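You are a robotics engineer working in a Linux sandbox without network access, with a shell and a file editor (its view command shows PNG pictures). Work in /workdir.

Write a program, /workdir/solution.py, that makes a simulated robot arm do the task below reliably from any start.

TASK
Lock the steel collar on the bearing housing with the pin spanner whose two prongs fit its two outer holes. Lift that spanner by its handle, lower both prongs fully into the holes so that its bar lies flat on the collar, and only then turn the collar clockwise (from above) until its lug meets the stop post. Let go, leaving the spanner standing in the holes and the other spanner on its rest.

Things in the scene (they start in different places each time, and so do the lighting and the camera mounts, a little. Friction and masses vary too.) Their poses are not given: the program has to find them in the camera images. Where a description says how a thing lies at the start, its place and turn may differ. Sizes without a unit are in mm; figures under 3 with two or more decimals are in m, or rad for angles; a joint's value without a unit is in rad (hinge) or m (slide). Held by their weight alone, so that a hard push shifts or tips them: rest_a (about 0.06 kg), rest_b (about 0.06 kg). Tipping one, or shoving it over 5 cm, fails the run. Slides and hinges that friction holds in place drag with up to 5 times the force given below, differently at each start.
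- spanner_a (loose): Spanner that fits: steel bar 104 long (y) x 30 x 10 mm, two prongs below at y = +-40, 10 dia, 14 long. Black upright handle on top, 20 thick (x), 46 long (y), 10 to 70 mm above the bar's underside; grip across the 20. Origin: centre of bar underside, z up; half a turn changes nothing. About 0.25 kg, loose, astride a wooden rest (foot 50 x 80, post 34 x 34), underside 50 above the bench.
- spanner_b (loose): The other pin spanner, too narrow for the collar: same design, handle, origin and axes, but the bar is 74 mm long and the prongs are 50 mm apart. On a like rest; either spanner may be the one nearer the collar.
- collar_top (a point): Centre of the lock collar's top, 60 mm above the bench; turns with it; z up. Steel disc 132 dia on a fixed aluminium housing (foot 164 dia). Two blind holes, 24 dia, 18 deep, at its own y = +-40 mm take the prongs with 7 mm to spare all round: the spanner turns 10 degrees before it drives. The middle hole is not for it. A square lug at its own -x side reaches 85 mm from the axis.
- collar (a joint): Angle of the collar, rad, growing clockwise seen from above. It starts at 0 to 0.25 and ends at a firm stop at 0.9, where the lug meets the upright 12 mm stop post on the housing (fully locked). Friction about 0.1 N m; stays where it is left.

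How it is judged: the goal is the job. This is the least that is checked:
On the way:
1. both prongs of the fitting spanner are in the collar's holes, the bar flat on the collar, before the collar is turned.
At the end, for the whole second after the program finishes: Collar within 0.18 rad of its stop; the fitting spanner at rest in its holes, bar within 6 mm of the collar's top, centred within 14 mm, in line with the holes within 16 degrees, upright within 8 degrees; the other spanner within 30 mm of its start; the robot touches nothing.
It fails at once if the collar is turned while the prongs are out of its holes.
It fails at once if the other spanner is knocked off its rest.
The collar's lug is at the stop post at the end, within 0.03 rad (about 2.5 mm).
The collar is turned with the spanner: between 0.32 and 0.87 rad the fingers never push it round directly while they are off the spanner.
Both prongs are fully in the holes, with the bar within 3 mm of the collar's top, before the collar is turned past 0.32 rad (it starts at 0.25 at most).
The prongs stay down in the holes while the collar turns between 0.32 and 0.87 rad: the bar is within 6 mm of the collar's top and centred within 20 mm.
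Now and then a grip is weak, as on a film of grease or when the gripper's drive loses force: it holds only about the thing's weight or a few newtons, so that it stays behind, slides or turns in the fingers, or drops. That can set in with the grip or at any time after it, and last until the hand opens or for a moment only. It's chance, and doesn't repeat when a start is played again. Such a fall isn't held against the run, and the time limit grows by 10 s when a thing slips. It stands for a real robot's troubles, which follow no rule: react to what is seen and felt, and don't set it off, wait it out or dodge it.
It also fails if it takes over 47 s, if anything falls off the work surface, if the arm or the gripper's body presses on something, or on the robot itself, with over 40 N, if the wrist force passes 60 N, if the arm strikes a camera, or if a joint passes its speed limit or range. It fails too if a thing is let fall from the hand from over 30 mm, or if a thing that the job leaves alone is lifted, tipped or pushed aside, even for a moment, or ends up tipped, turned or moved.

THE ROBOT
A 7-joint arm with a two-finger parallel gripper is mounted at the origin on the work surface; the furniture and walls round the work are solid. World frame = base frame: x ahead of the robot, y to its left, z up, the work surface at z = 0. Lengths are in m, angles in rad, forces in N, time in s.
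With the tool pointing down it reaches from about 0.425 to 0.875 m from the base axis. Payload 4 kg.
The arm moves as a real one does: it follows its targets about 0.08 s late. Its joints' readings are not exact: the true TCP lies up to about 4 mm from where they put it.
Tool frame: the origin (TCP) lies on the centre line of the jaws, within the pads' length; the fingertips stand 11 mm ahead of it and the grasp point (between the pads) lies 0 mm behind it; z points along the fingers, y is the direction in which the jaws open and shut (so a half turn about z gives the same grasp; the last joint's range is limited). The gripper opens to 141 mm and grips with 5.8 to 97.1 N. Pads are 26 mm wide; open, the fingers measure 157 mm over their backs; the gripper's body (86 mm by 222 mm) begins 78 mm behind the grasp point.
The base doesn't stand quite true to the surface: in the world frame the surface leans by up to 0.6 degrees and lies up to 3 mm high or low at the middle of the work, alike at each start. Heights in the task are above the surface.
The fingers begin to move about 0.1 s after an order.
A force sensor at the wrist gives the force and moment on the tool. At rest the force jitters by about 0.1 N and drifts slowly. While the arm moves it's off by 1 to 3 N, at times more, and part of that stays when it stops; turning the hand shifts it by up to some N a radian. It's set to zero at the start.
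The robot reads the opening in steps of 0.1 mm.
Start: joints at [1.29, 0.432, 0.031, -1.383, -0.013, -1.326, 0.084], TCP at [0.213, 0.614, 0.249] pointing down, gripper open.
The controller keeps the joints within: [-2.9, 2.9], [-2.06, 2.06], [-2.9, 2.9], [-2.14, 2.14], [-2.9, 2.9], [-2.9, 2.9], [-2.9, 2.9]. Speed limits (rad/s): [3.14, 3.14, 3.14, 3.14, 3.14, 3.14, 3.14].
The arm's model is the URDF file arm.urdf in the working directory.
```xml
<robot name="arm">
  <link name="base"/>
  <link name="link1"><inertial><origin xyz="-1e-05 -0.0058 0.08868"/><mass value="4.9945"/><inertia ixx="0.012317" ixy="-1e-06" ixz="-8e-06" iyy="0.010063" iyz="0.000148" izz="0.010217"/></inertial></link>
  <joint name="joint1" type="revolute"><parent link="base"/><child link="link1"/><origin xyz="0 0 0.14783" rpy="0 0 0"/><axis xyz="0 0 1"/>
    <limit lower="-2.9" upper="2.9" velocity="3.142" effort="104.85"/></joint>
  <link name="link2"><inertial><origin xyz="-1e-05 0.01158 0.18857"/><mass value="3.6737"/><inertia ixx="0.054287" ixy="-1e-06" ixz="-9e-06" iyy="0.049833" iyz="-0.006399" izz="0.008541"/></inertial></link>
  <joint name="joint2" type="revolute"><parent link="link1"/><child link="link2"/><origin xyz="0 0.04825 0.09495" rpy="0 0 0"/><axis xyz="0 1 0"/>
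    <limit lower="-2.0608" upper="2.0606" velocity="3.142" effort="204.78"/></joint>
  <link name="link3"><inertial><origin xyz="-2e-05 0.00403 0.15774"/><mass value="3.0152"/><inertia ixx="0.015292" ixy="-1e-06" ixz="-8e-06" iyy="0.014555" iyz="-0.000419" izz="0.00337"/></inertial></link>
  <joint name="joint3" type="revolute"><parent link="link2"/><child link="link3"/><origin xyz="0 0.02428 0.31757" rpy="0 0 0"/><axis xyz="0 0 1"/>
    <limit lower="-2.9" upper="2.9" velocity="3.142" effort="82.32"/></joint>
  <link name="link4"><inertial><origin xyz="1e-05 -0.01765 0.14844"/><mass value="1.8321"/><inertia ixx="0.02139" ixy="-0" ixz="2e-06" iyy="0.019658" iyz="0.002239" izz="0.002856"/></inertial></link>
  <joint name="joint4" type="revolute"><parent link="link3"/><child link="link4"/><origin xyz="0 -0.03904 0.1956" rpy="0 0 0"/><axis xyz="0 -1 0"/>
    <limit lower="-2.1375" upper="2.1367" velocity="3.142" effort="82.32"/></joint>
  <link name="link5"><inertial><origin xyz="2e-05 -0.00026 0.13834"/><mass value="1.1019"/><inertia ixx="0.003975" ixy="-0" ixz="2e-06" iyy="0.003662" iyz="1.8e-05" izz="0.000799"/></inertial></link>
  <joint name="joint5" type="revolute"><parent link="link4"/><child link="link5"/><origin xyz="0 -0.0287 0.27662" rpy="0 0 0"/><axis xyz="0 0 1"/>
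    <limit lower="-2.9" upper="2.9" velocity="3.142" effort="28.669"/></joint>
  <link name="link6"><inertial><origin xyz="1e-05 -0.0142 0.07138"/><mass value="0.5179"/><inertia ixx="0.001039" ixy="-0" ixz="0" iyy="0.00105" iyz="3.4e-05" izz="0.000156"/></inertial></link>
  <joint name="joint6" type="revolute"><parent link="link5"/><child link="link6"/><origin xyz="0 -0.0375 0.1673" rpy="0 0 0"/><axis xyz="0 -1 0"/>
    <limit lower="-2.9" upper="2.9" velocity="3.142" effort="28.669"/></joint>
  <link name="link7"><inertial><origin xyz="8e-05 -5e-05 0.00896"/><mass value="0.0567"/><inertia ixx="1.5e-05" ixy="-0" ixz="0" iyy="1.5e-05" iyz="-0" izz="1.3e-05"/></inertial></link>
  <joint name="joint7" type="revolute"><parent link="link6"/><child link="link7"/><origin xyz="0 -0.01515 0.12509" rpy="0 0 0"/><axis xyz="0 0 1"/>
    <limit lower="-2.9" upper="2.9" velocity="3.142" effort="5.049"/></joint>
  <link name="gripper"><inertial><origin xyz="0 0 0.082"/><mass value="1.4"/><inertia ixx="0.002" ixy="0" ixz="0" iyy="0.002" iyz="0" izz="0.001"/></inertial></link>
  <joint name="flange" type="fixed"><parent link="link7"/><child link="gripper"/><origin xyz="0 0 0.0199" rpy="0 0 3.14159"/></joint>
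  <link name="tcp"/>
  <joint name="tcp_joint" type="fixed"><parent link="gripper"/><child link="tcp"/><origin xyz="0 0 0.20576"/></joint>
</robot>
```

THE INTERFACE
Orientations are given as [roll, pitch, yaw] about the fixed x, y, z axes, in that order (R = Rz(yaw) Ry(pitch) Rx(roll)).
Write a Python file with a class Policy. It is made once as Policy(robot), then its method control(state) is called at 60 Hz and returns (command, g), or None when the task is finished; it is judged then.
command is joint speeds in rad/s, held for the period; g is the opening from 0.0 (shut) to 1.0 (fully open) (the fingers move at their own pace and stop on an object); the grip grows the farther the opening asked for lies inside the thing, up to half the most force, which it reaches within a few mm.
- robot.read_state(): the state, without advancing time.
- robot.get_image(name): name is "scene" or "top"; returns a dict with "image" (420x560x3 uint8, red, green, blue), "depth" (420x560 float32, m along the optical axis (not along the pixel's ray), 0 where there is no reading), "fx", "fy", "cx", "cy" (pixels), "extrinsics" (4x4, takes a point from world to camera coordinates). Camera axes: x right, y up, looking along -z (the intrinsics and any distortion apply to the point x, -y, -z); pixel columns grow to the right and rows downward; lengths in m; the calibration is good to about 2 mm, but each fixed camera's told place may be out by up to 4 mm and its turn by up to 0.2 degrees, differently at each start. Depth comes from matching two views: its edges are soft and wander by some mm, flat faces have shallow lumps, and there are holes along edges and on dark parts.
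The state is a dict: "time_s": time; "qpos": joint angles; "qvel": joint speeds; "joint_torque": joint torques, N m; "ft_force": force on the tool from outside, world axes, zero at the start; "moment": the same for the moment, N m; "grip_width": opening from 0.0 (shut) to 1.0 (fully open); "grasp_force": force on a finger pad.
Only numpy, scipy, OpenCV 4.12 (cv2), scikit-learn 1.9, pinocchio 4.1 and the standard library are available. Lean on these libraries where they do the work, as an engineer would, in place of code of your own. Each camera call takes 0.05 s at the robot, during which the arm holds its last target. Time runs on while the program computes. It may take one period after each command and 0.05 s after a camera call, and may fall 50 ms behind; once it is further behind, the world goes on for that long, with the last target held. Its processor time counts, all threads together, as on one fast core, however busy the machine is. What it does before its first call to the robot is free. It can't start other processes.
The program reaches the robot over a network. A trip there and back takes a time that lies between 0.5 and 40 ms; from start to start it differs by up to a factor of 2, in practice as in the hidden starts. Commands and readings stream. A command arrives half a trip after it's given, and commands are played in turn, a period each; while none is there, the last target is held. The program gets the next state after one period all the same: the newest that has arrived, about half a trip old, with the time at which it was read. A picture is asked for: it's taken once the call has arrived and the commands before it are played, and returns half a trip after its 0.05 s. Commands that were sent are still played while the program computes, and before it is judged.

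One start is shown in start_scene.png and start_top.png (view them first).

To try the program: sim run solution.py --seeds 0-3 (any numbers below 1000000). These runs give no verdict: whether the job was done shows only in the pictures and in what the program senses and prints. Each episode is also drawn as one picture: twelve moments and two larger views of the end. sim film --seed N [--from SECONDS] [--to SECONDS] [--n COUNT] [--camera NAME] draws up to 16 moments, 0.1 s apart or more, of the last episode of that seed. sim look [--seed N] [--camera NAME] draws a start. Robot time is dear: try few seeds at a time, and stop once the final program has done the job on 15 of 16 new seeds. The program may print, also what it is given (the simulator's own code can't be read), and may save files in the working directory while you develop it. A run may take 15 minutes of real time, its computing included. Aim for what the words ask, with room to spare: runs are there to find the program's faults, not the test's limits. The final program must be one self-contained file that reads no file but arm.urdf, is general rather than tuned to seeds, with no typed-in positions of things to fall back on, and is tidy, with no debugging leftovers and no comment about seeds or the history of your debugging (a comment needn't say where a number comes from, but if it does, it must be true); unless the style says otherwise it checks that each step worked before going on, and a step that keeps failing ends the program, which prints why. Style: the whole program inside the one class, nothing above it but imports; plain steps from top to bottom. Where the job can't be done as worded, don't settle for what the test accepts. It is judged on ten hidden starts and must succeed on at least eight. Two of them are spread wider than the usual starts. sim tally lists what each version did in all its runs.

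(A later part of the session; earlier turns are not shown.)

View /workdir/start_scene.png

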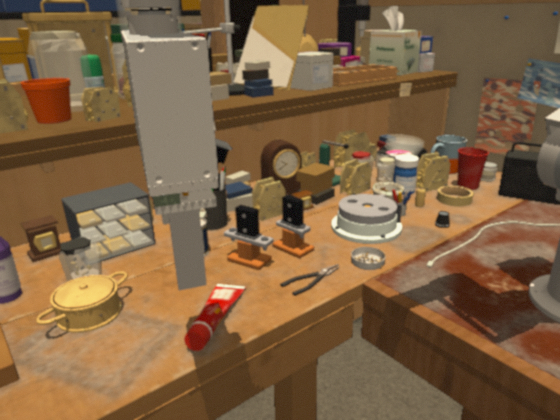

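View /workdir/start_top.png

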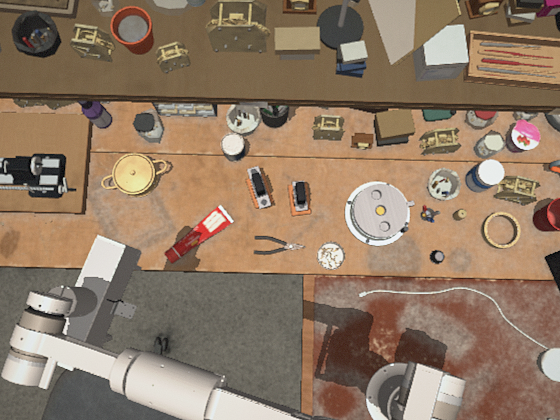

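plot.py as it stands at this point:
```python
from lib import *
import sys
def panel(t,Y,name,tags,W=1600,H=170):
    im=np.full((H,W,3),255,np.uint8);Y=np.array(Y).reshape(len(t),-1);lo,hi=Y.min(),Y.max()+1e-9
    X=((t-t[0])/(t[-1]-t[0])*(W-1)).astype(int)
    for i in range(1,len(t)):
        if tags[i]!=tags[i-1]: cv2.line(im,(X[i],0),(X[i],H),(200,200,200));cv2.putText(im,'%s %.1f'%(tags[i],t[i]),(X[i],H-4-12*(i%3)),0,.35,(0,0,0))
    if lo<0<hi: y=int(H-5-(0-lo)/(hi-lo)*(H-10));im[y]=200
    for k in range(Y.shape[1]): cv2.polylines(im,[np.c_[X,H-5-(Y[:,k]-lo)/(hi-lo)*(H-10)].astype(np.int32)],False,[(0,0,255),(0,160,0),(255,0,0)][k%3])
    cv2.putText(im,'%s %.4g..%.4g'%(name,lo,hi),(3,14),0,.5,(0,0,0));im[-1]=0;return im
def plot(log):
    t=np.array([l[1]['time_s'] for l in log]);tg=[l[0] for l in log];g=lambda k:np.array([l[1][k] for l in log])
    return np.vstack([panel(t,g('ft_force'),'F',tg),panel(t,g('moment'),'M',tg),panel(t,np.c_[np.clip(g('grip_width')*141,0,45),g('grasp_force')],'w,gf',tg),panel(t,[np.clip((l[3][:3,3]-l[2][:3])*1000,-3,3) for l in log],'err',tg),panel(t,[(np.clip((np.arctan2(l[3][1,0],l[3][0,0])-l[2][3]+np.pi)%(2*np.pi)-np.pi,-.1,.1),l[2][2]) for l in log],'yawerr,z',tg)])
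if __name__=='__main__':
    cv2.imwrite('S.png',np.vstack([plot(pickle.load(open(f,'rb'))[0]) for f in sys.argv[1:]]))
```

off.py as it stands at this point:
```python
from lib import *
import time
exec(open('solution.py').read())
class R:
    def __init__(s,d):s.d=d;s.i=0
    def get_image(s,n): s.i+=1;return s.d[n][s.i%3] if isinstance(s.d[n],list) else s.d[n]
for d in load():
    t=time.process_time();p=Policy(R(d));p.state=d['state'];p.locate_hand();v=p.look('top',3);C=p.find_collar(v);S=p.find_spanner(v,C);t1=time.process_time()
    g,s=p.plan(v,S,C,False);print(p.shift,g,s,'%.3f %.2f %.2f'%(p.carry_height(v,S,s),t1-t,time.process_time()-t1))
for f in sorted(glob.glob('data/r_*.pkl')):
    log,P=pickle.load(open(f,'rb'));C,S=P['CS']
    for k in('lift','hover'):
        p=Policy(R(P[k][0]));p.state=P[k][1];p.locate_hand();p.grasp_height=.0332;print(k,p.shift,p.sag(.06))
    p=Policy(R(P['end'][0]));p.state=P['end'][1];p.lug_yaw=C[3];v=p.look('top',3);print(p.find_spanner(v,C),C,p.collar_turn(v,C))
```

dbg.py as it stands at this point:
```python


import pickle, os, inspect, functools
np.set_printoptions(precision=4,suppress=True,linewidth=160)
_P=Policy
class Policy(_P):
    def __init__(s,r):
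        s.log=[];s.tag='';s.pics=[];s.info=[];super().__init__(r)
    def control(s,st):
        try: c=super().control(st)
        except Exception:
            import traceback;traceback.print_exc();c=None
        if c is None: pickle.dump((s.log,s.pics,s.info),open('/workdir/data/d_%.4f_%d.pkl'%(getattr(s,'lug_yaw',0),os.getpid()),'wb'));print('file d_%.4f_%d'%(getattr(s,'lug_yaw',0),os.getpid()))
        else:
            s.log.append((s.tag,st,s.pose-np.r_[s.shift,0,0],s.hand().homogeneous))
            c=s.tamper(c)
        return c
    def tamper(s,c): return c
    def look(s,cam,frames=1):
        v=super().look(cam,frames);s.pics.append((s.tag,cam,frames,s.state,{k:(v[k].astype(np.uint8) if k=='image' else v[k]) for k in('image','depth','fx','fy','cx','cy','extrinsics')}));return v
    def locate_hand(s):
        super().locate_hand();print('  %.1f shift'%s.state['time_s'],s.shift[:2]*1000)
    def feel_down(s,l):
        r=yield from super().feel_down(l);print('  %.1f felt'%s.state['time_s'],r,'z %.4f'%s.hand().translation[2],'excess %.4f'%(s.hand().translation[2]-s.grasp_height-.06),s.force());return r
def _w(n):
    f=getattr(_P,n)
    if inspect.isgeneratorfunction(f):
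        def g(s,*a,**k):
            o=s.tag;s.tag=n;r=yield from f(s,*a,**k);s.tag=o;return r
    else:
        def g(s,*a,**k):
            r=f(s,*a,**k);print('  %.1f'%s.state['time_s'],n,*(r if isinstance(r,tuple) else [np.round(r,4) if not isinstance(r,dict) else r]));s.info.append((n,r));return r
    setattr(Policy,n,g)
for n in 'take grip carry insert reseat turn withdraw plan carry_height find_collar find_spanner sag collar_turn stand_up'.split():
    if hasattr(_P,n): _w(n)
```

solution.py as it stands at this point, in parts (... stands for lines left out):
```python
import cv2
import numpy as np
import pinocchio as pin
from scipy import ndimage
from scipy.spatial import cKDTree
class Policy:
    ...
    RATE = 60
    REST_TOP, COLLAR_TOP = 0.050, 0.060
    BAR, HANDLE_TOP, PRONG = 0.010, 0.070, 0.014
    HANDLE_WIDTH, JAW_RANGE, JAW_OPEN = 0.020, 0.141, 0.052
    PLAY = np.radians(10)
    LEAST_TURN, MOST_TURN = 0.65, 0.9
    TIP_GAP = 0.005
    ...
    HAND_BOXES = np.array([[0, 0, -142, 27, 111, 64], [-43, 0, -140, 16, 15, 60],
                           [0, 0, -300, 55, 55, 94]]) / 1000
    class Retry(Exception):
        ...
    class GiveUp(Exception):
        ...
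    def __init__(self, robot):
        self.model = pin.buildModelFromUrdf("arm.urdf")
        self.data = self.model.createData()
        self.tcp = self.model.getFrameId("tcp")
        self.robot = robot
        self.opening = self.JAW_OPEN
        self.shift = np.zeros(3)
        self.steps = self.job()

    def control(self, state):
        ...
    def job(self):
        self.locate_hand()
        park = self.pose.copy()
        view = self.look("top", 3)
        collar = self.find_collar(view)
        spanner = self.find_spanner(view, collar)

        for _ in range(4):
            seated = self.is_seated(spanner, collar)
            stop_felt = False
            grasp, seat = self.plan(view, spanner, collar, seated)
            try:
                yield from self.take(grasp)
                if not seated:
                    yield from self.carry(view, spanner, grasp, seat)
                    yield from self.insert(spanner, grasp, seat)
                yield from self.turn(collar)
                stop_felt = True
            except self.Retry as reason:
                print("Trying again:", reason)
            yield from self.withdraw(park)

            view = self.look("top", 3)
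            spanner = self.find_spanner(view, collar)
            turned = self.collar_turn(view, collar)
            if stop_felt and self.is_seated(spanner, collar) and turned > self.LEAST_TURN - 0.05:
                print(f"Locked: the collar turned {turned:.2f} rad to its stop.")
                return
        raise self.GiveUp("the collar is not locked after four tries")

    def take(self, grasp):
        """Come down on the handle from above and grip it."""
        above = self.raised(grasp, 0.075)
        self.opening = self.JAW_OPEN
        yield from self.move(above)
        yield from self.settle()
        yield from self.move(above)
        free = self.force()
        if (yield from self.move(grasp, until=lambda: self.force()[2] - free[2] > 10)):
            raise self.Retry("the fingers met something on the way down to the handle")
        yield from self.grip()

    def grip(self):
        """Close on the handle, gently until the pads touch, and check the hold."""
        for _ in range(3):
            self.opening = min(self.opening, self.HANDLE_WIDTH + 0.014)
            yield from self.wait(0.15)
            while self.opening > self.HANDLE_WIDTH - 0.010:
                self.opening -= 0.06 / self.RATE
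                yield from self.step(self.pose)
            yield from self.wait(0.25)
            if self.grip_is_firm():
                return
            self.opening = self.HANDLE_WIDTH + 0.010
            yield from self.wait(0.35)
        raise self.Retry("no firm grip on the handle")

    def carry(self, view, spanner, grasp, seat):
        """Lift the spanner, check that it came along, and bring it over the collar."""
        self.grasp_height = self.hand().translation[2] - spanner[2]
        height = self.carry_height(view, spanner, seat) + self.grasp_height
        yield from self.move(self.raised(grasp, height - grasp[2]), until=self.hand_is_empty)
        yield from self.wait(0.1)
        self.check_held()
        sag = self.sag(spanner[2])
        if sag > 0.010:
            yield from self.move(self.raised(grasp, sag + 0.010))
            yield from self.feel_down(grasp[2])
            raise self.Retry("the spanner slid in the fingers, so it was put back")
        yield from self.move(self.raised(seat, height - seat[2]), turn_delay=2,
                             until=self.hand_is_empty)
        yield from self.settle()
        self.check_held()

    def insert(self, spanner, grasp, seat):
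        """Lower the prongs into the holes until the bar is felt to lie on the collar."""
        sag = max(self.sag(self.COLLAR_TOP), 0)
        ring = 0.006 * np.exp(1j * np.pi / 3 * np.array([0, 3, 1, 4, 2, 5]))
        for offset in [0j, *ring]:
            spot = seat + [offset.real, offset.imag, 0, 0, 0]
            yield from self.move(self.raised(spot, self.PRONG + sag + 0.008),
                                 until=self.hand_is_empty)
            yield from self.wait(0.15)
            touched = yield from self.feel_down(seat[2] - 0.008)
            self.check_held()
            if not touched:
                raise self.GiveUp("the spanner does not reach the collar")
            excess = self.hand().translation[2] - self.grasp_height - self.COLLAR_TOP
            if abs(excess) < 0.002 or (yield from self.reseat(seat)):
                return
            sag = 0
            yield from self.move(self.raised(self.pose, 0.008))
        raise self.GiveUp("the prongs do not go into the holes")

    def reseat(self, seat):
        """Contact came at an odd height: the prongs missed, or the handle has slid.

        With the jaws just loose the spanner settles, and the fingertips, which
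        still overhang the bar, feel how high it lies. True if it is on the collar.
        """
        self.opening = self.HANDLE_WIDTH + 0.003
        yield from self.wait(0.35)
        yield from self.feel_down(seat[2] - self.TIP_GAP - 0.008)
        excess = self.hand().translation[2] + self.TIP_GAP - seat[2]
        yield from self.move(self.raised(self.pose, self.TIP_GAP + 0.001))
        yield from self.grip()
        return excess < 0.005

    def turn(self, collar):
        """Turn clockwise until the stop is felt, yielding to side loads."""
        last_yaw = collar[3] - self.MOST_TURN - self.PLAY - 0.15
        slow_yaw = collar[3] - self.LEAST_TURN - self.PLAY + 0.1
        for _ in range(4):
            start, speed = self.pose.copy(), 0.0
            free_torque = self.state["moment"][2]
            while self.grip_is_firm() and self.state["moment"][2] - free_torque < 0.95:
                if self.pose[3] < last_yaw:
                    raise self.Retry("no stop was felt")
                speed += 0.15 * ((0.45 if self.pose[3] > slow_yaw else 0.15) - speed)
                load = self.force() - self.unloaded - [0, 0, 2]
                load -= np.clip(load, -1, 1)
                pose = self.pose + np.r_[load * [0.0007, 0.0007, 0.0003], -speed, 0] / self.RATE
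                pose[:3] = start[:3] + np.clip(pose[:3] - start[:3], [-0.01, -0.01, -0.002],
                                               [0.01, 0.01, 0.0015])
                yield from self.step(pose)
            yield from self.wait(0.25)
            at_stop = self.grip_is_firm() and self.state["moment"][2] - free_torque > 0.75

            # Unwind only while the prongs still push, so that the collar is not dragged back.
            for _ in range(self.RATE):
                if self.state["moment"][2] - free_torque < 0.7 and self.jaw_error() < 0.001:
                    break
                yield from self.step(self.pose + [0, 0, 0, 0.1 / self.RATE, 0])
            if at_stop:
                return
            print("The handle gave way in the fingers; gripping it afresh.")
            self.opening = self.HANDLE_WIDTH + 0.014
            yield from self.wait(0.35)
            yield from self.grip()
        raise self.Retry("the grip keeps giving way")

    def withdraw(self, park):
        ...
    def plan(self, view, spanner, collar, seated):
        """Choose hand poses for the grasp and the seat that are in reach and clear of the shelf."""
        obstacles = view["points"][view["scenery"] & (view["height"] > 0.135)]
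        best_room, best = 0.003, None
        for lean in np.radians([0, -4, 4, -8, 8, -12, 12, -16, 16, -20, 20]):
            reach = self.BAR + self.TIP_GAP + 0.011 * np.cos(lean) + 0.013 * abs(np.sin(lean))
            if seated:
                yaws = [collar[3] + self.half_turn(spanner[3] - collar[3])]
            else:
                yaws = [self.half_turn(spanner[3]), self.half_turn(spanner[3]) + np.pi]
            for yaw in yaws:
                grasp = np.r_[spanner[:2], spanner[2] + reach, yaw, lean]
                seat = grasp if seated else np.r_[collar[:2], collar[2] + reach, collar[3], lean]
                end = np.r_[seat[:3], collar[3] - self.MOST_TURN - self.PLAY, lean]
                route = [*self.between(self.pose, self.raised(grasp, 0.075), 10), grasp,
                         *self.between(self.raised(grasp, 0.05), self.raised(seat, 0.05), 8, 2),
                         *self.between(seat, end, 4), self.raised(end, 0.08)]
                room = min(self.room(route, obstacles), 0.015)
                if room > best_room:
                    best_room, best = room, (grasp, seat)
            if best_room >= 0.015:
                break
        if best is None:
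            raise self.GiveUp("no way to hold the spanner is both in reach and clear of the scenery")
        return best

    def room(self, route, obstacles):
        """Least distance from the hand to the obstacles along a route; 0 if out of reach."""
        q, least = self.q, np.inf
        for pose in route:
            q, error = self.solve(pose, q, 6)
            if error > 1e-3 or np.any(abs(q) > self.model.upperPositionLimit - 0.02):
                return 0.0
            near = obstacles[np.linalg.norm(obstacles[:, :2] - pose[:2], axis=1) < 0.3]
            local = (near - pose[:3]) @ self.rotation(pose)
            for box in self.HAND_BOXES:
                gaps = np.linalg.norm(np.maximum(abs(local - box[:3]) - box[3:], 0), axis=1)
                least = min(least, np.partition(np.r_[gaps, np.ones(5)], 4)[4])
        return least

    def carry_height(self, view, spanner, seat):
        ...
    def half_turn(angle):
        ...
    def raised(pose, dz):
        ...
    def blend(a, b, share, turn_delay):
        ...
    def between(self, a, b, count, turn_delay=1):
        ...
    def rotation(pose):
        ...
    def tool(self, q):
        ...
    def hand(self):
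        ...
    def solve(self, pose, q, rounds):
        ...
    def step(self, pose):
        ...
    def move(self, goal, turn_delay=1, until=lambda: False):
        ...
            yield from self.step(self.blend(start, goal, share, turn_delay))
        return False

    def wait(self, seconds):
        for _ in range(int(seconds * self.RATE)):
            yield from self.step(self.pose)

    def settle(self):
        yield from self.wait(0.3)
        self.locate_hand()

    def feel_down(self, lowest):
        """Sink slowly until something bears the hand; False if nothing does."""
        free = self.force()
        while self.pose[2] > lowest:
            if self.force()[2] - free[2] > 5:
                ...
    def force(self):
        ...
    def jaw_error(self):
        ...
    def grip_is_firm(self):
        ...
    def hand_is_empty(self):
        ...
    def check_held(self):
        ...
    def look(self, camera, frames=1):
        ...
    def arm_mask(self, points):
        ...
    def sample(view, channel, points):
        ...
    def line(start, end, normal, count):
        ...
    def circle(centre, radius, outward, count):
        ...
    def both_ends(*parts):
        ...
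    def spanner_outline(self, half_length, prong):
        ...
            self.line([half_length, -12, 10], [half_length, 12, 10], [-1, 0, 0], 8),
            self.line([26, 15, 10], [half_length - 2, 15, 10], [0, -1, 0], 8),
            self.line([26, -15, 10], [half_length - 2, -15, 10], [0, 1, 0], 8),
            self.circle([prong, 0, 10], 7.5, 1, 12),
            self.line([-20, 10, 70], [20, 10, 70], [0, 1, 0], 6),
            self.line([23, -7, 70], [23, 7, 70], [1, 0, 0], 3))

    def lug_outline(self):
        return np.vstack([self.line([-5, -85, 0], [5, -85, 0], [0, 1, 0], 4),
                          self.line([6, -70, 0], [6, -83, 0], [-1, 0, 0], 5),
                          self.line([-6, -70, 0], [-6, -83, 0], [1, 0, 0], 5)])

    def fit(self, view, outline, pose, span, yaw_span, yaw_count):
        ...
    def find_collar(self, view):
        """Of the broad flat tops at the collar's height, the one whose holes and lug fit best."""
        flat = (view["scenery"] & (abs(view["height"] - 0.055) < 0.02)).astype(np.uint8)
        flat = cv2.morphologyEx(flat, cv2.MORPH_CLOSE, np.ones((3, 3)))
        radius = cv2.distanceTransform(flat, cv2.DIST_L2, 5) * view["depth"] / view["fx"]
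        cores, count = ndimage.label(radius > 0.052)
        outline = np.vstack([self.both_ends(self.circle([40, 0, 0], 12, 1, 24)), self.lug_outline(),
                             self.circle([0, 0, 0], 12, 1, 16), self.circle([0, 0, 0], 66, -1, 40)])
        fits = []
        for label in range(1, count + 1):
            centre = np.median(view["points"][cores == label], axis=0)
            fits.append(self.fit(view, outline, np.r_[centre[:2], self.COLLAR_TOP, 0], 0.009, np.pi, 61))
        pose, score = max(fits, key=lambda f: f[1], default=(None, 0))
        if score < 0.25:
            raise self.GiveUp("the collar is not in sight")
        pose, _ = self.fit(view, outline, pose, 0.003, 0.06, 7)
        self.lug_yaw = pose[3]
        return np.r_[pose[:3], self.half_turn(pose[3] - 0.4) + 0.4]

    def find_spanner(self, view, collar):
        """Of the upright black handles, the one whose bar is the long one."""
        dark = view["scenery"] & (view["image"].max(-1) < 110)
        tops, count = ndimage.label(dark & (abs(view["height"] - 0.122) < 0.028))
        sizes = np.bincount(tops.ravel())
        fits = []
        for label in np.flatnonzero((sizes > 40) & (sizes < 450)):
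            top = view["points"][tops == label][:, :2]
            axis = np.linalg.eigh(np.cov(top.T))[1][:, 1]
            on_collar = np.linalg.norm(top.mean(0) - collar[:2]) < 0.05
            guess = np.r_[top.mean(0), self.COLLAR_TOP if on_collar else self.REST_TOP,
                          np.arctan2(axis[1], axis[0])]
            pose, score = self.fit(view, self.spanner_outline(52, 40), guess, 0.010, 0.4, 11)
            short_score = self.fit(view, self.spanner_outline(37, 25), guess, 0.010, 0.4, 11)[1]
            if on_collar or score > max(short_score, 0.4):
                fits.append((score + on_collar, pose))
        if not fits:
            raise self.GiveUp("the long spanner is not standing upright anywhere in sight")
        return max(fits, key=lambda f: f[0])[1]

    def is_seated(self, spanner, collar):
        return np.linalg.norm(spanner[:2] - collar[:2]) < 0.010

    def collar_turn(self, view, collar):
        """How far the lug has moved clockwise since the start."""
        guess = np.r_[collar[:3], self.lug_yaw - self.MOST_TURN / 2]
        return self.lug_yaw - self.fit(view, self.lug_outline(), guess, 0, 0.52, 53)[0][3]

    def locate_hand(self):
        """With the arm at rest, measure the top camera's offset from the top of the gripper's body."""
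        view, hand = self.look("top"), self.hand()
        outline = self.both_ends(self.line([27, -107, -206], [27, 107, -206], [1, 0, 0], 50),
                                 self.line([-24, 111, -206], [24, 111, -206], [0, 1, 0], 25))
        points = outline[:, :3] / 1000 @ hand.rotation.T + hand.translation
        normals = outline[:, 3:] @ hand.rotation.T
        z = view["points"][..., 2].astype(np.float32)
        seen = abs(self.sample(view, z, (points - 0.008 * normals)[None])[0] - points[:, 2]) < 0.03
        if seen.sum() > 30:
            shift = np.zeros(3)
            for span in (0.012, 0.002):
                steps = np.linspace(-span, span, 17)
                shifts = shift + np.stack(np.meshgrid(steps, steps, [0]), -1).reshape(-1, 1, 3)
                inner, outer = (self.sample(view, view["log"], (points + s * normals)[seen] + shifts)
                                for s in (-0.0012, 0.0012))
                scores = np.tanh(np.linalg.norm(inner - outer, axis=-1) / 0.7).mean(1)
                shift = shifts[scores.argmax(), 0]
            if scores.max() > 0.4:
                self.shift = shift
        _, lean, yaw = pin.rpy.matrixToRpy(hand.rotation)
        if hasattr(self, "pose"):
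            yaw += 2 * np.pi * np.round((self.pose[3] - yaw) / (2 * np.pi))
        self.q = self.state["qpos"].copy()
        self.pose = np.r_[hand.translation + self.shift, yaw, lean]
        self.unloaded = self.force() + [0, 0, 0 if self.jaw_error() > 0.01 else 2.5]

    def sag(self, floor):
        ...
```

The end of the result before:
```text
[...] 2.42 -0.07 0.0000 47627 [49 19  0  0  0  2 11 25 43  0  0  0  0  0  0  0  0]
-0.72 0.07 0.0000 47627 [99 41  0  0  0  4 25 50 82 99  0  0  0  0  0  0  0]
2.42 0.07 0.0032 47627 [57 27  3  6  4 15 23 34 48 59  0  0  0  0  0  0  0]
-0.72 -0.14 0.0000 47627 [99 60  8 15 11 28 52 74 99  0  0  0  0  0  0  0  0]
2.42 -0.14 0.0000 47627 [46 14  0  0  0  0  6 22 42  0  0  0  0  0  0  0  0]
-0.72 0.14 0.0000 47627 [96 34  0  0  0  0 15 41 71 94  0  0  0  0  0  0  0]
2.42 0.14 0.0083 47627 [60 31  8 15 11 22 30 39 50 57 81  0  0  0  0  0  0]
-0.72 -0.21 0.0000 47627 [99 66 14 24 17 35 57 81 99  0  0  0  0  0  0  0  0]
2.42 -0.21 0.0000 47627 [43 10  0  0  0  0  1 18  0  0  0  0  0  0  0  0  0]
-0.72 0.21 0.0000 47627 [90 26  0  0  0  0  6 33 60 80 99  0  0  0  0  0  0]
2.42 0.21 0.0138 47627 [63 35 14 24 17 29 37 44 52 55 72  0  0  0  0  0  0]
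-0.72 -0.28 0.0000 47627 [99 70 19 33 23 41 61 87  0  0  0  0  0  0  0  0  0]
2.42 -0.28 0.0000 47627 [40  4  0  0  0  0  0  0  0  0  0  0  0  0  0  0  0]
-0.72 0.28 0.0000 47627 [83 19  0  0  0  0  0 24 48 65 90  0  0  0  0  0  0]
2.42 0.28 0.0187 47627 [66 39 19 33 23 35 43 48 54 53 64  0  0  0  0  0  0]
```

```bash
cd /workdir; python3 - <<'E'
s=open('solution.py').read()
s=s.replace('''        obstacles = view["points"][view["scenery"] & (view["height"] > 0.135)]
''','''        tall = view["points"][view["scenery"] & (view["height"] > 0.135)]
        obstacles = tall[cKDTree(np.linspace(spanner[:2], collar[:2], 5)).query(tall[:, :2])[0] < 0.2]
''')
s=s.replace('''            near = obstacles[np.linalg.norm(obstacles[:, :2] - pose[:2], axis=1) < 0.3]
            local = (near - pose[:3])''','''            local = (obstacles - pose[:3])''')
s=s.replace("if sag > 0.010:","if sag > 0.015:")
open('solution.py','w').write(s)
E
python3 off.py | head -8; cat solution.py dbg.py > dev.py; sim run dev.py --seeds 4-7
```

```text
[0.0058 0.002  0.    ] [ 0.5015  0.3845  0.076  -0.6997  0.    ] [0.4427 0.1449 0.086  0.0731 0.    ] 0.159 0.24 0.06
[ 0.0025 -0.0015  0.    ] [ 0.4752  0.3453  0.076  -0.5836  0.    ] [0.4864 0.1007 0.086  0.2586 0.    ] 0.157 0.13 0.06
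[0.0003 0.0045 0.    ] [ 0.4948  0.3015  0.076  -0.4868  0.    ] [0.4511 0.0378 0.086  0.6494 0.    ] 0.162 0.13 0.06
[0.0063 0.0015 0.    ] [0.5387 0.3294 0.076  0.2947 0.    ] [0.4555 0.067  0.086  0.1188 0.    ] 0.159 0.13 0.08
[0.0025 0.0003 0.    ] [0.5461 0.3178 0.0792 2.4178 0.2793] [0.4189 0.0358 0.0892 0.2461 0.2793] 0.103 0.13 0.42
[0.     0.0015 0.    ] [ 0.4992  0.299   0.076  -0.1664  0.    ] [ 0.4992  0.1382  0.086  -0.0179  0.    ] 0.105 0.13 0.07
[0.002  0.0003 0.    ] [ 0.5045  0.2567  0.076  -0.3008  0.    ] [0.453  0.0289 0.086  0.3367 0.    ] 0.103 0.12 0.06
[0.002  0.0005 0.    ] [0.5058 0.3648 0.076  0.2845 0.    ] [0.4507 0.0517 0.086  0.2504 0.    ] 0.161 0.12 0.06
seed 4: stopped at 47.00 s: out of time (47.0 s, 0.32 s of it while the program computed)
  peaks (forces smoothed over 0.04 s; joint_speed as a share of its limit): {'wrist_N': 8.55, 'joint_speed': 0.38}
  printed:
      0.0 shift [-0.25  1.5 ]
      0.0 find_collar [ 0.4992  0.1383  0.06   -0.0185]
      0.0 find_spanner [0.4992 0.2988 0.05   2.9779]
      0.0 plan [ 0.4992  0.2988  0.076  -0.1637  0.    ] [ 0.4992  0.1383  0.086  -0.0185  0.    ]
      2.5 shift [-1.75  0.  ]
      4.2 carry_height 0.1045
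      4.9 sag -0.0022
      6.3 shift [-1.75  0.  ]
      6.3 sag 0.0019
      9.2 felt True z 0.0866 excess 0.0006 [-1.0446  1.0177  7.4381]
      17.3 shift [0.25 1.25]
      17.3 find_spanner [0.498  0.1381 0.06   2.2911]
      17.3 collar_turn -0.0651
      17.3 plan [ 0.498   0.1381  0.086  -0.8505  0.    ] [ 0.498   0.1381  0.086  -0.8505  0.    ]
      20.2 shift [-2.75  0.  ]
      28.1 shift [0.   1.25]
      28.1 find_spanner [0.4979 0.1386 0.06   2.2892]
      28.1 collar_turn -0.0852
      28.1 plan [ 0.4979  0.1386  0.086  -0.8524  0.    ] [ 0.4979  0.1386  0.086  -0.8524  0.    ]
      30.9 shift [-2.5  -0.25]
      39.9 shift [0.   1.25]
      39.9 find_spanner [0.4984 0.1395 0.06   2.2603]
      39.9 collar_turn -0.0852
      39.9 plan [ 0.4984  0.1395  0.086  -0.8813  0.    ] [ 0.4984  0.1395  0.086  -0.8813  0.    ]
      42.9 shift [-2.5  0. ]
seed 5: ran (22.36 s, 0.65 s of it while the program computed)
  peaks (forces smoothed over 0.04 s; joint_speed as a share of its limit): {'wrist_N': 14.11, 'joint_speed': 0.53}
  printed:
      0.0 shift [2.5 0.5]
      0.0 find_collar [0.4188 0.0358 0.06   0.2482]
      0.0 find_spanner [0.5462 0.3176 0.05   2.419 ]
      0.0 plan [0.5462 0.3176 0.0792 2.419  0.2793] [0.4188 0.0358 0.0892 0.2482 0.2793]
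      2.9 shift [ 1.5  -0.75]
      4.6 carry_height 0.1032
      5.3 sag 0.0021
      9.0 shift [ 0.5  -0.75]
      9.0 sag -0.0013
      11.8 felt True z 0.0889 excess 0.0008 [-1.1791  0.0398  7.3849]
      20.7 shift [2.5  0.25]
      20.7 find_spanner [0.4199 0.0354 0.06   2.3759]
      20.7 collar_turn 0.8354
    Locked: the collar turned 0.84 rad to its stop.
    file d_0.2482_1319
seed 6: ran (19.82 s, 0.28 s of it while the program computed)
  peaks (forces smoothed over 0.04 s; joint_speed as a share of its limit): {'wrist_N': 9.52, 'joint_speed': 0.57}
  printed:
      0.0 shift [2.   0.25]
      0.0 find_collar [0.4529 0.0288 0.06   0.3382]
      0.0 find_spanner [0.5046 0.2565 0.05   2.8425]
      0.0 plan [ 0.5046  0.2565  0.076  -0.2991  0.    ] [0.4529 0.0288 0.086  0.3382 0.    ]
      2.5 shift [ 3.5 -2. ]
      4.3 carry_height 0.1039
      5.0 sag -0.0023
      6.6 shift [ 3.5 -2.5]
      6.6 sag -0.0013
      9.3 felt True z 0.0863 excess 0.0004 [-1.383  -0.3031  9.0767]
      18.2 shift [2.   0.25]
      18.2 find_spanner [0.4519 0.0303 0.06   2.4266]
      18.2 collar_turn 0.8735
    Locked: the collar turned 0.87 rad to its stop.
    file d_0.3382_1321
seed 7: ran (21.26 s, 0.28 s of it while the program computed)
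  peaks (forces smoothed over 0.04 s; joint_speed as a share of its limit): {'wrist_N': 13.8, 'joint_speed': 0.37}
  printed:
      0.0 shift [2.  0.5]
      0.0 find_collar [0.4507 0.0518 0.06   0.251 ]
      0.0 find_spanner [ 0.5058  0.3649  0.05   -2.8591]
      0.0 plan [0.5058 0.3649 0.076  0.2825 0.    ] [0.4507 0.0518 0.086  0.251  0.    ]
      2.4 shift [ 3.25 -0.5 ]
      4.1 carry_height 0.1609
      5.1 sag 0.0053
      6.9 shift [ 2.75 -0.75]
      6.9 sag 0.0067
      10.5 felt True z 0.0864 excess 0.0007 [-1.5626 -0.0624 10.2193]
      19.6 shift [1.5  0.75]
      19.6 find_spanner [0.4508 0.0518 0.06   2.3585]
      19.6 collar_turn 0.87
    Locked: the collar turned 0.87 rad to its stop.
    file d_0.2510_1318
seed 4 drawn, picture: /workdir/pics/film_14_4.png
seed 5 drawn, picture: /workdir/pics/film_14_5.png
seed 6 drawn, picture: /workdir/pics/film_14_6.png
seed 7 drawn, picture: /workdir/pics/film_14_7.png
4 run
```

View /workdir/pics/film_14_4.png

```bash
cd /workdir; python3 plot.py data/d_0.2482* data/d_0.2510*
```

View /workdir/S.png

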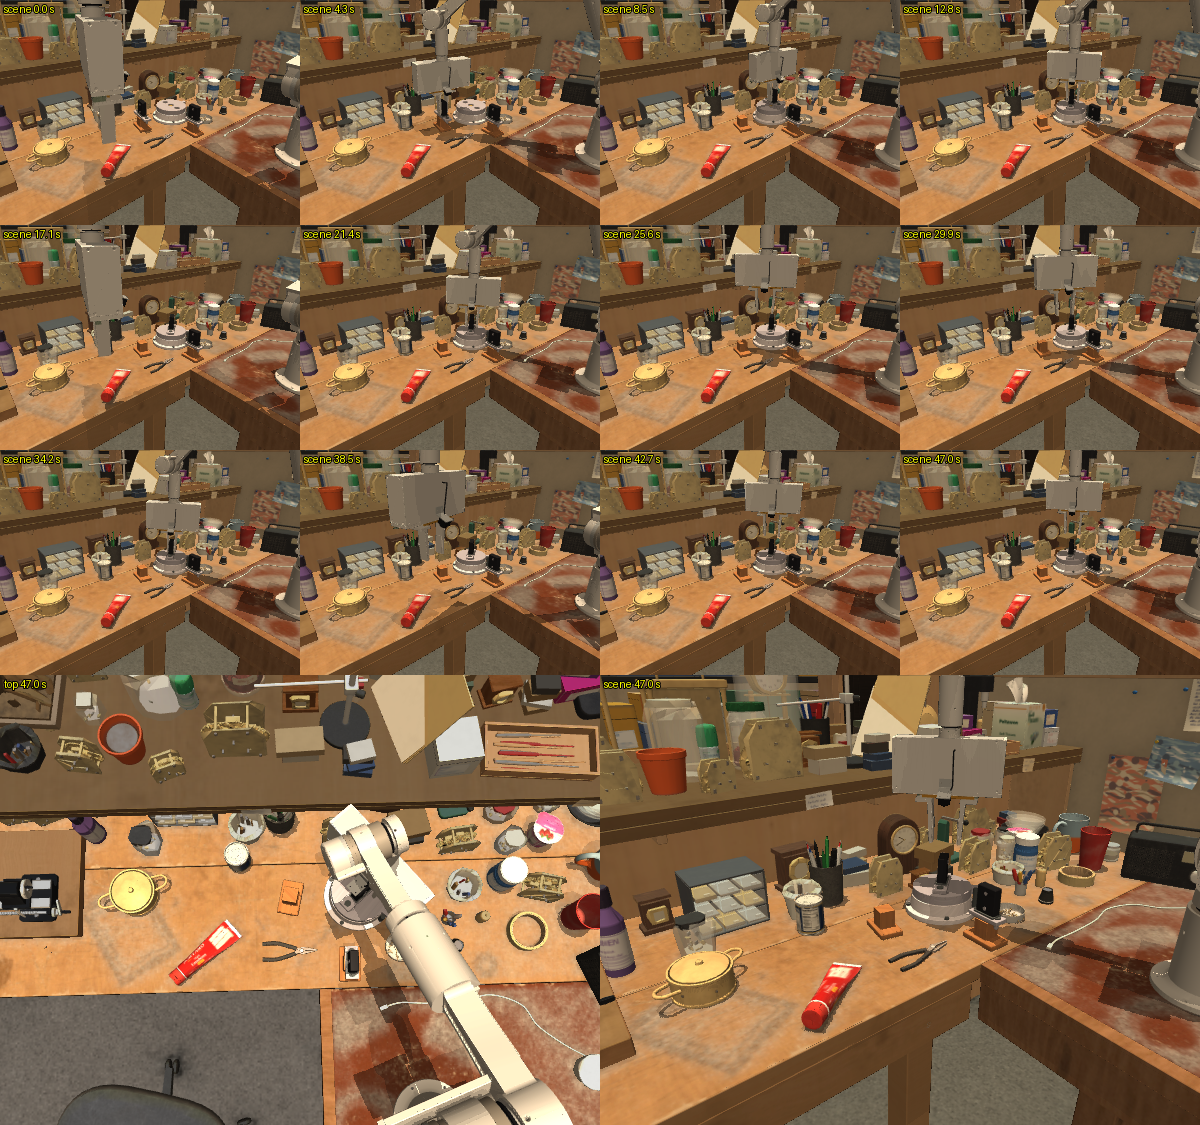

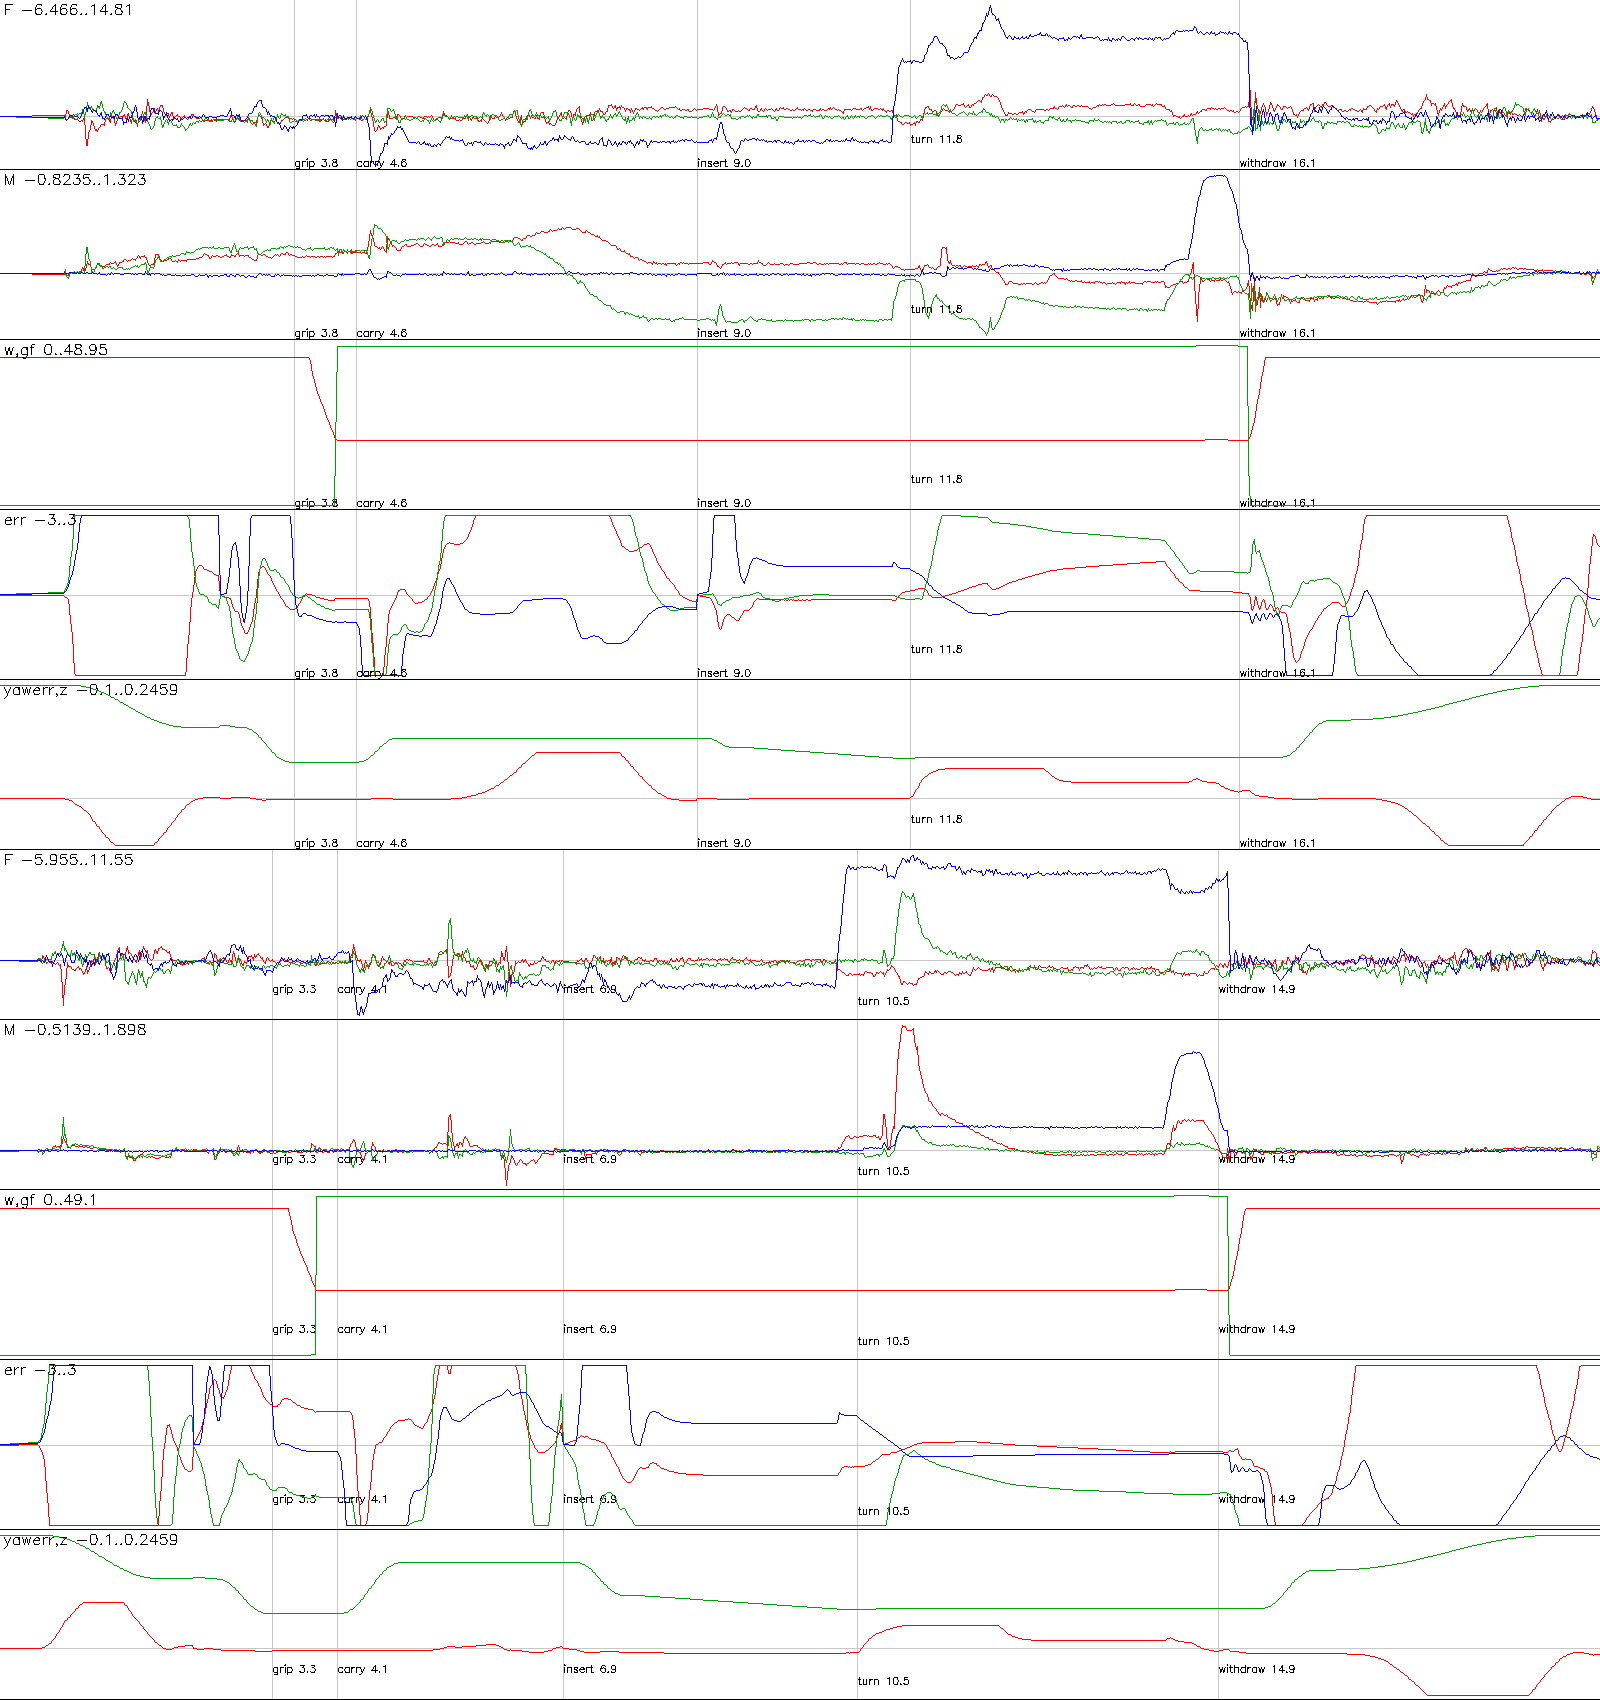

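```bash
cd /workdir; cat > off3.py <<'E'
exec(open('off.py').read().split('for d in load')[0])
for f in sorted(glob.glob('data/d_*.pkl')):
    log,pics,info=pickle.load(open(f,'rb'));I=[r for n,r in info if n=='find_spanner'];C=info[0][1]
    for S,(tag,cam,fr,st,im) in zip(I,[x for x in pics if x[2]==3]):
        p=Policy(R({'top':im}));p.state=st;v=p.look('top',3);r=np.linalg.norm(v['points'][...,:2]-S[:2],axis=-1);h=v['height']
        rc=np.linalg.norm(v['points'][...,:2]-C[:2],axis=-1)
        k=(r<.03)&(h>.094)&(h<.16);print(S,np.percentile(h[k],[50,75,90]),np.median(h[(rc<.058)&(h>0.03)&(h<.1)]))
E
python3 off3.py
```

```text
[0.5462 0.3176 0.05   2.419 ] [0.1114 0.1161 0.118 ] 0.057827424890387724
[0.4199 0.0354 0.06   2.3759] [0.1152 0.1217 0.1255] 0.06051996447821417
[ 0.5058  0.3649  0.05   -2.8591] [0.1104 0.1163 0.1187] 0.06036740324706602
[0.4508 0.0518 0.06   2.3585] [0.1216 0.1284 0.1318] 0.06259053138369608
[0.5046 0.2565 0.05   2.8425] [0.1128 0.1179 0.1204] 0.05782313228988978
[0.4519 0.0303 0.06   2.4266] [0.1196 0.1264 0.1294] 0.06079063370903315
```

```bash
cd /workdir; python3 - <<'E'
s=open('solution.py').read()
def rep(a,b):
    global s
    assert s.count(a)==1,a
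    s=s.replace(a,b)
rep('''        self.locate_hand()
        park =''','''        self.adopt_joint_readings()
        self.measure_camera_shift()
        park =''')
rep('''            turned = self.collar_turn(view, collar)
            if stop_felt and self.is_seated(spanner, collar) and turned > self.LEAST_TURN - 0.05:
                print(f"Locked: the collar turned {turned:.2f} rad to its stop.")
''','''            turned = self.half_turn(collar[3] - spanner[3] - self.PLAY)
            if stop_felt and self.is_seated(spanner, collar) and turned > self.LEAST_TURN - 0.15:
                print(f"Locked: the collar turned about {turned:.2f} rad to its stop.")
''')
rep('''        yield from self.settle()
        yield from self.move(above)
        free =''','''        yield from self.wait(0.7)
        self.adopt_joint_readings()
        self.measure_camera_shift()
        yield from self.move(above)
        free =''')
rep('''        yield from self.grip()

    def grip''','''        yield from self.wait(0.15)
        self.unloaded = self.force()
        yield from self.grip()

    def grip''')
rep('''        yield from self.settle()
        self.check_held()
''','''        yield from self.wait(0.3)
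        self.check_held()
        self.measure_camera_shift()
''')
rep('''        yield from self.settle()

''','''        yield from self.wait(0.1)

''')
rep('''    def settle(self):
        yield from self.wait(0.3)
        self.locate_hand()
''','''    def adopt_joint_readings(self):
        """With the arm at rest, make the running target agree with where the arm is."""
        hand = self.hand()
        _, lean, yaw = pin.rpy.matrixToRpy(hand.rotation)
        yaw += 2 * np.pi * np.round((self.pose[3] - yaw) / (2 * np.pi))
        self.q = self.state["qpos"].copy()
        self.pose = np.r_[hand.translation + self.shift, yaw, lean]
''')
rep('''        self.shift = np.zeros(3)
        self.steps''','''        self.pose = np.zeros(5)
        self.shift = np.zeros(3)
        self.steps''')
a=s.index('    def collar_turn');b=s.index('    def locate_hand');s=s[:a]+s[b:]
rep('def locate_hand','def measure_camera_shift')
a=s.index('                self.shift = shift');b=s.index('    def sag');s=s[:a]+'''                self.pose = self.pose + np.r_[shift - self.shift, 0, 0]
                self.shift = shift

'''+s[b:]
rep('''        self.lug_yaw = pose[3]
''','')
a=s.index('    def lug_outline');b=s.index('    def fit(');s=s[:a]+'''    def collar_outline(self):
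        return np.vstack([self.both_ends(self.circle([40, 0, 0], 12, 1, 24)),
                          self.circle([0, 0, 0], 12, 1, 16),
                          self.circle([0, 0, 0], 66, -1, 40),
                          self.line([-5, -85, 0], [5, -85, 0], [0, 1, 0], 4),
                          self.line([6, -70, 0], [6, -83, 0], [-1, 0, 0], 5),
                          self.line([-6, -70, 0], [-6, -83, 0], [1, 0, 0], 5)])

'''+s[b:]
a=s.index('        outline = np.vstack([self.both_ends(self.circle([40');b=s.index('        fits = []\n        for label in range');s=s[:a]+'        outline = self.collar_outline()\n'+s[b:]
rep('''            top = view["points"][tops == label][:, :2]
''','''            top = view["points"][tops == label][:, :2]
            perched = np.percentile(view["height"][tops == label], 85) > 0.138
''')
rep('''            guess = np.r_[top.mean(0), self.COLLAR_TOP if on_collar else self.REST_TOP,
                          np.arctan2(axis[1], axis[0])]
''','''            z = self.COLLAR_TOP + perched * self.PRONG if on_collar else self.REST_TOP
            guess = np.r_[top.mean(0), z, np.arctan2(axis[1], axis[0])]
''')
rep('return np.linalg.norm(spanner[:2] - collar[:2]) < 0.010','return np.linalg.norm(spanner[:3] - collar[:3]) < 0.011')
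rep("[0.01, 0.01, 0.0015]","[0.01, 0.01, 0.002]")
rep("0.1 / self.RATE, 0]","0.07 / self.RATE, 0]")
open('solution.py','w').write(s)
s=open('dbg.py').read()
s=s.replace('locate_hand','measure_camera_shift').replace("getattr(s,'lug_yaw',0)","s.info[0][1][3]").replace("if c is None: pickle","if c is None or (st['time_s']>45 and not hasattr(s,'saved')): s.saved=1;pickle").replace("        else:\n            s.log","        if c is not None:\n            s.log")
open('dbg.py','w').write(s)
E
sed -i 's/p.locate_hand()/p.adopt_joint_readings();p.measure_camera_shift()/; s/,p.collar_turn(v,C)//' off.py; python3 off.py | tail -4; cat solution.py dbg.py > dev.py; sim run dev.py --seeds 8-15
```

```text
[0.4525 0.0383 0.06   2.8143] [0.4511 0.0378 0.06   0.6465]
lift [0.0065 0.0003 0.    ] 0.0016661574401600314
hover [ 0.0053 -0.0005  0.    ] 0.006725488565655958
[0.4445 0.1451 0.06   2.307 ] [0.4426 0.1449 0.06   0.0717]
seed 8: ran (20.2 s, 0.33 s of it while the program computed)
  peaks (forces smoothed over 0.04 s; joint_speed as a share of its limit): {'wrist_N': 15.31, 'joint_speed': 0.56}
  printed:
      0.0 shift [2.25 0.25]
      0.0 find_collar [0.433  0.0344 0.06   0.5876]
      0.0 find_spanner [0.4833 0.2562 0.05   3.0159]
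      0.0 plan [ 0.4833  0.2562  0.0769 -0.1257  0.0698] [0.433  0.0344 0.0869 0.5876 0.0698]
      3.0 shift [ 2.  -2.5]
      4.9 carry_height 0.105
      5.6 sag -0.0013
      7.2 shift [ 1.25 -2.25]
      7.2 sag 0.0009
      10.0 felt True z 0.0871 excess 0.0003 [-0.7045  1.3734  7.2513]
      18.6 find_spanner [0.4329 0.0349 0.06   2.7007]
    Locked: the collar turned about 0.85 rad to its stop.
    file d_0.5876_1463
seed 9: ran (18.93 s, 0.24 s of it while the program computed)
  peaks (forces smoothed over 0.04 s; joint_speed as a share of its limit): {'wrist_N': 9.75, 'joint_speed': 0.34}
  printed:
      0.0 shift [8.25 2.5 ]
      0.0 find_collar [0.4901 0.0439 0.06   0.418 ]
      0.0 find_spanner [ 0.4425  0.2031  0.05   -2.6682]
      0.0 plan [0.4425 0.2031 0.076  0.4733 0.    ] [0.4901 0.0439 0.086  0.418  0.    ]
      2.9 shift [7.75 0.5 ]
      4.8 carry_height 0.1046
      5.5 sag 0.0001
      7.0 shift [7. 0.]
      7.0 sag 0.0018
      9.8 felt True z 0.0870 excess 0.0010 [-1.7526 -0.2159  7.6997]
      17.4 find_spanner [0.491  0.0444 0.06   2.6893]
    Locked: the collar turned about 0.70 rad to its stop.
    file d_0.4180_1465
seed 10: ran (20.17 s, 0.31 s of it while the program computed)
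  peaks (forces smoothed over 0.04 s; joint_speed as a share of its limit): {'wrist_N': 9.91, 'joint_speed': 0.38}
  printed:
      0.0 shift [3.5  1.25]
      0.0 find_collar [0.4681 0.0797 0.06   0.0234]
      0.0 find_spanner [0.5219 0.2975 0.05   3.0055]
      0.0 plan [ 0.5219  0.2975  0.076  -0.1361  0.    ] [0.4681 0.0797 0.086  0.0234 0.    ]
      2.9 shift [ 2.75 -0.25]
      4.8 carry_height 0.1582
      5.8 sag -0.0015
      7.3 shift [2. 0.]
      7.3 sag 0.0016
      10.6 felt True z 0.0863 excess 0.0003 [-0.3887  0.9561  9.1478]
      18.6 find_spanner [0.4689 0.0794 0.06   2.2991]
    Locked: the collar turned about 0.69 rad to its stop.
    file d_0.0234_1466
seed 11: ran (20.77 s, 0.26 s of it while the program computed)
  peaks (forces smoothed over 0.04 s; joint_speed as a share of its limit): {'wrist_N': 7.4, 'joint_speed': 0.65}
  printed:
      0.0 shift [-2.25 -0.25]
      0.0 find_collar [0.4811 0.0401 0.06   0.1143]
      0.0 find_spanner [0.4641 0.2088 0.05   2.5222]
      0.0 plan [ 0.4641  0.2088  0.076  -0.6194  0.    ] [0.4811 0.0401 0.086  0.1143 0.    ]
      3.2 shift [-2.   -1.25]
      5.1 carry_height 0.1042
      5.8 sag -0.0022
      7.3 shift [-3. -2.]
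      7.3 sag 0.0026
      10.2 felt True z 0.0868 excess 0.0008 [-1.2431  0.7321  7.7854]
      19.2 find_spanner [0.4815 0.0396 0.06   2.2349]
    Locked: the collar turned about 0.85 rad to its stop.
    file d_0.1143_1469
seed 12: ran (19.66 s, 0.32 s of it while the program computed)
  peaks (forces smoothed over 0.04 s; joint_speed as a share of its limit): {'wrist_N': 8.79, 'joint_speed': 0.66}
  printed:
      0.0 shift [2.5 3. ]
      0.0 find_collar [0.5041 0.0727 0.06   0.0141]
      0.0 find_spanner [0.4394 0.2717 0.05   2.3293]
      0.0 plan [ 0.4394  0.2717  0.076  -0.8123  0.    ] [0.5041 0.0727 0.086  0.0141 0.    ]
      3.4 shift [2.25 1.75]
      5.3 carry_height 0.1051
      6.0 sag 0.0017
      7.7 shift [0.75 0.5 ]
      7.7 sag 0.0041
      10.7 felt True z 0.0873 excess 0.0014 [-0.16    0.791   5.0588]
      18.1 find_spanner [0.5042 0.0716 0.06   2.3057]
    Locked: the collar turned about 0.68 rad to its stop.
    file d_0.0141_1495
seed 13: ran (20.15 s, 0.3 s of it while the program computed)
  peaks (forces smoothed over 0.04 s; joint_speed as a share of its limit): {'wrist_N': 8.77, 'joint_speed': 0.61}
  printed:
      0.0 shift [4.   1.75]
      0.0 find_collar [0.4369 0.0777 0.06   0.1103]
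      0.0 find_spanner [0.5035 0.2617 0.05   2.4013]
      0.0 plan [ 0.5035  0.2617  0.076  -0.7403  0.    ] [0.4369 0.0777 0.086  0.1103 0.    ]
      3.4 shift [ 4.25 -0.5 ]
      5.3 carry_height 0.1037
      6.0 sag -0.0034
      7.7 shift [ 3.5 -0.5]
      7.7 sag -0.0007
      10.4 felt True z 0.0859 excess 0.0001 [0.233  1.1537 8.7265]
      18.6 find_spanner [0.4378 0.0769 0.06   2.3793]
    Locked: the collar turned about 0.70 rad to its stop.
    file d_0.1103_1498
seed 14: ran (20.83 s, 0.26 s of it while the program computed)
  peaks (forces smoothed over 0.04 s; joint_speed as a share of its limit): {'wrist_N': 9.52, 'joint_speed': 0.43}
  printed:
      0.0 shift [1.   5.25]
      0.0 find_collar [0.4939 0.0576 0.06   0.4458]
      0.0 find_spanner [ 0.5272  0.245   0.05   -3.1045]
      0.0 plan [0.5272 0.245  0.076  0.0371 0.    ] [0.4939 0.0576 0.086  0.4458 0.    ]
      3.0 shift [ 1.5  -3.25]
      5.0 carry_height 0.1065
      5.7 sag 0.0054
      7.2 shift [1.25 3.5 ]
      7.2 sag 0.0056
      10.0 felt True z 0.0908 excess 0.0048 [0.2863 0.6084 7.3725]
      11.4 felt True z 0.0810 excess -0.0050 [-0.4008  0.7159  9.3968]
      19.3 find_spanner [0.4953 0.0571 0.06   2.7431]
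    Locked: the collar turned about 0.67 rad to its stop.
    file d_0.4458_1511
seed 15: ran (19.89 s, 0.33 s of it while the program computed)
  peaks (forces smoothed over 0.04 s; joint_speed as a share of its limit): {'wrist_N': 7.76, 'joint_speed': 0.38}
  printed:
      0.0 shift [1.75 3.  ]
      0.0 find_collar [ 0.4691  0.0874  0.06   -0.0498]
      0.0 find_spanner [0.4765 0.3331 0.05   2.9782]
      0.0 plan [ 0.4765  0.3331  0.076  -0.1634  0.    ] [ 0.4691  0.0874  0.086  -0.0498  0.    ]
      2.8 shift [2.   1.75]
      4.7 carry_height 0.1059
      5.4 sag 0.0046
      7.1 shift [2.   0.25]
      7.1 sag 0.0061
      10.3 felt True z 0.0867 excess 0.0009 [-0.4797  0.1093  7.1462]
      18.3 find_spanner [0.4688 0.0875 0.06   2.2425]
    Locked: the collar turned about 0.67 rad to its stop.
    file d_-0.0498_1514
seed 8 drawn, picture: /workdir/pics/film_22_8.png
seed 9 drawn, picture: /workdir/pics/film_22_9.png
seed 10 drawn, picture: /workdir/pics/film_22_10.png
seed 11 drawn, picture: /workdir/pics/film_22_11.png
seed 12 drawn, picture: /workdir/pics/film_22_12.png
seed 13 drawn, picture: /workdir/pics/film_22_13.png
seed 14 drawn, picture: /workdir/pics/film_22_14.png
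seed 15 drawn, picture: /workdir/pics/film_22_15.png
8 run
```

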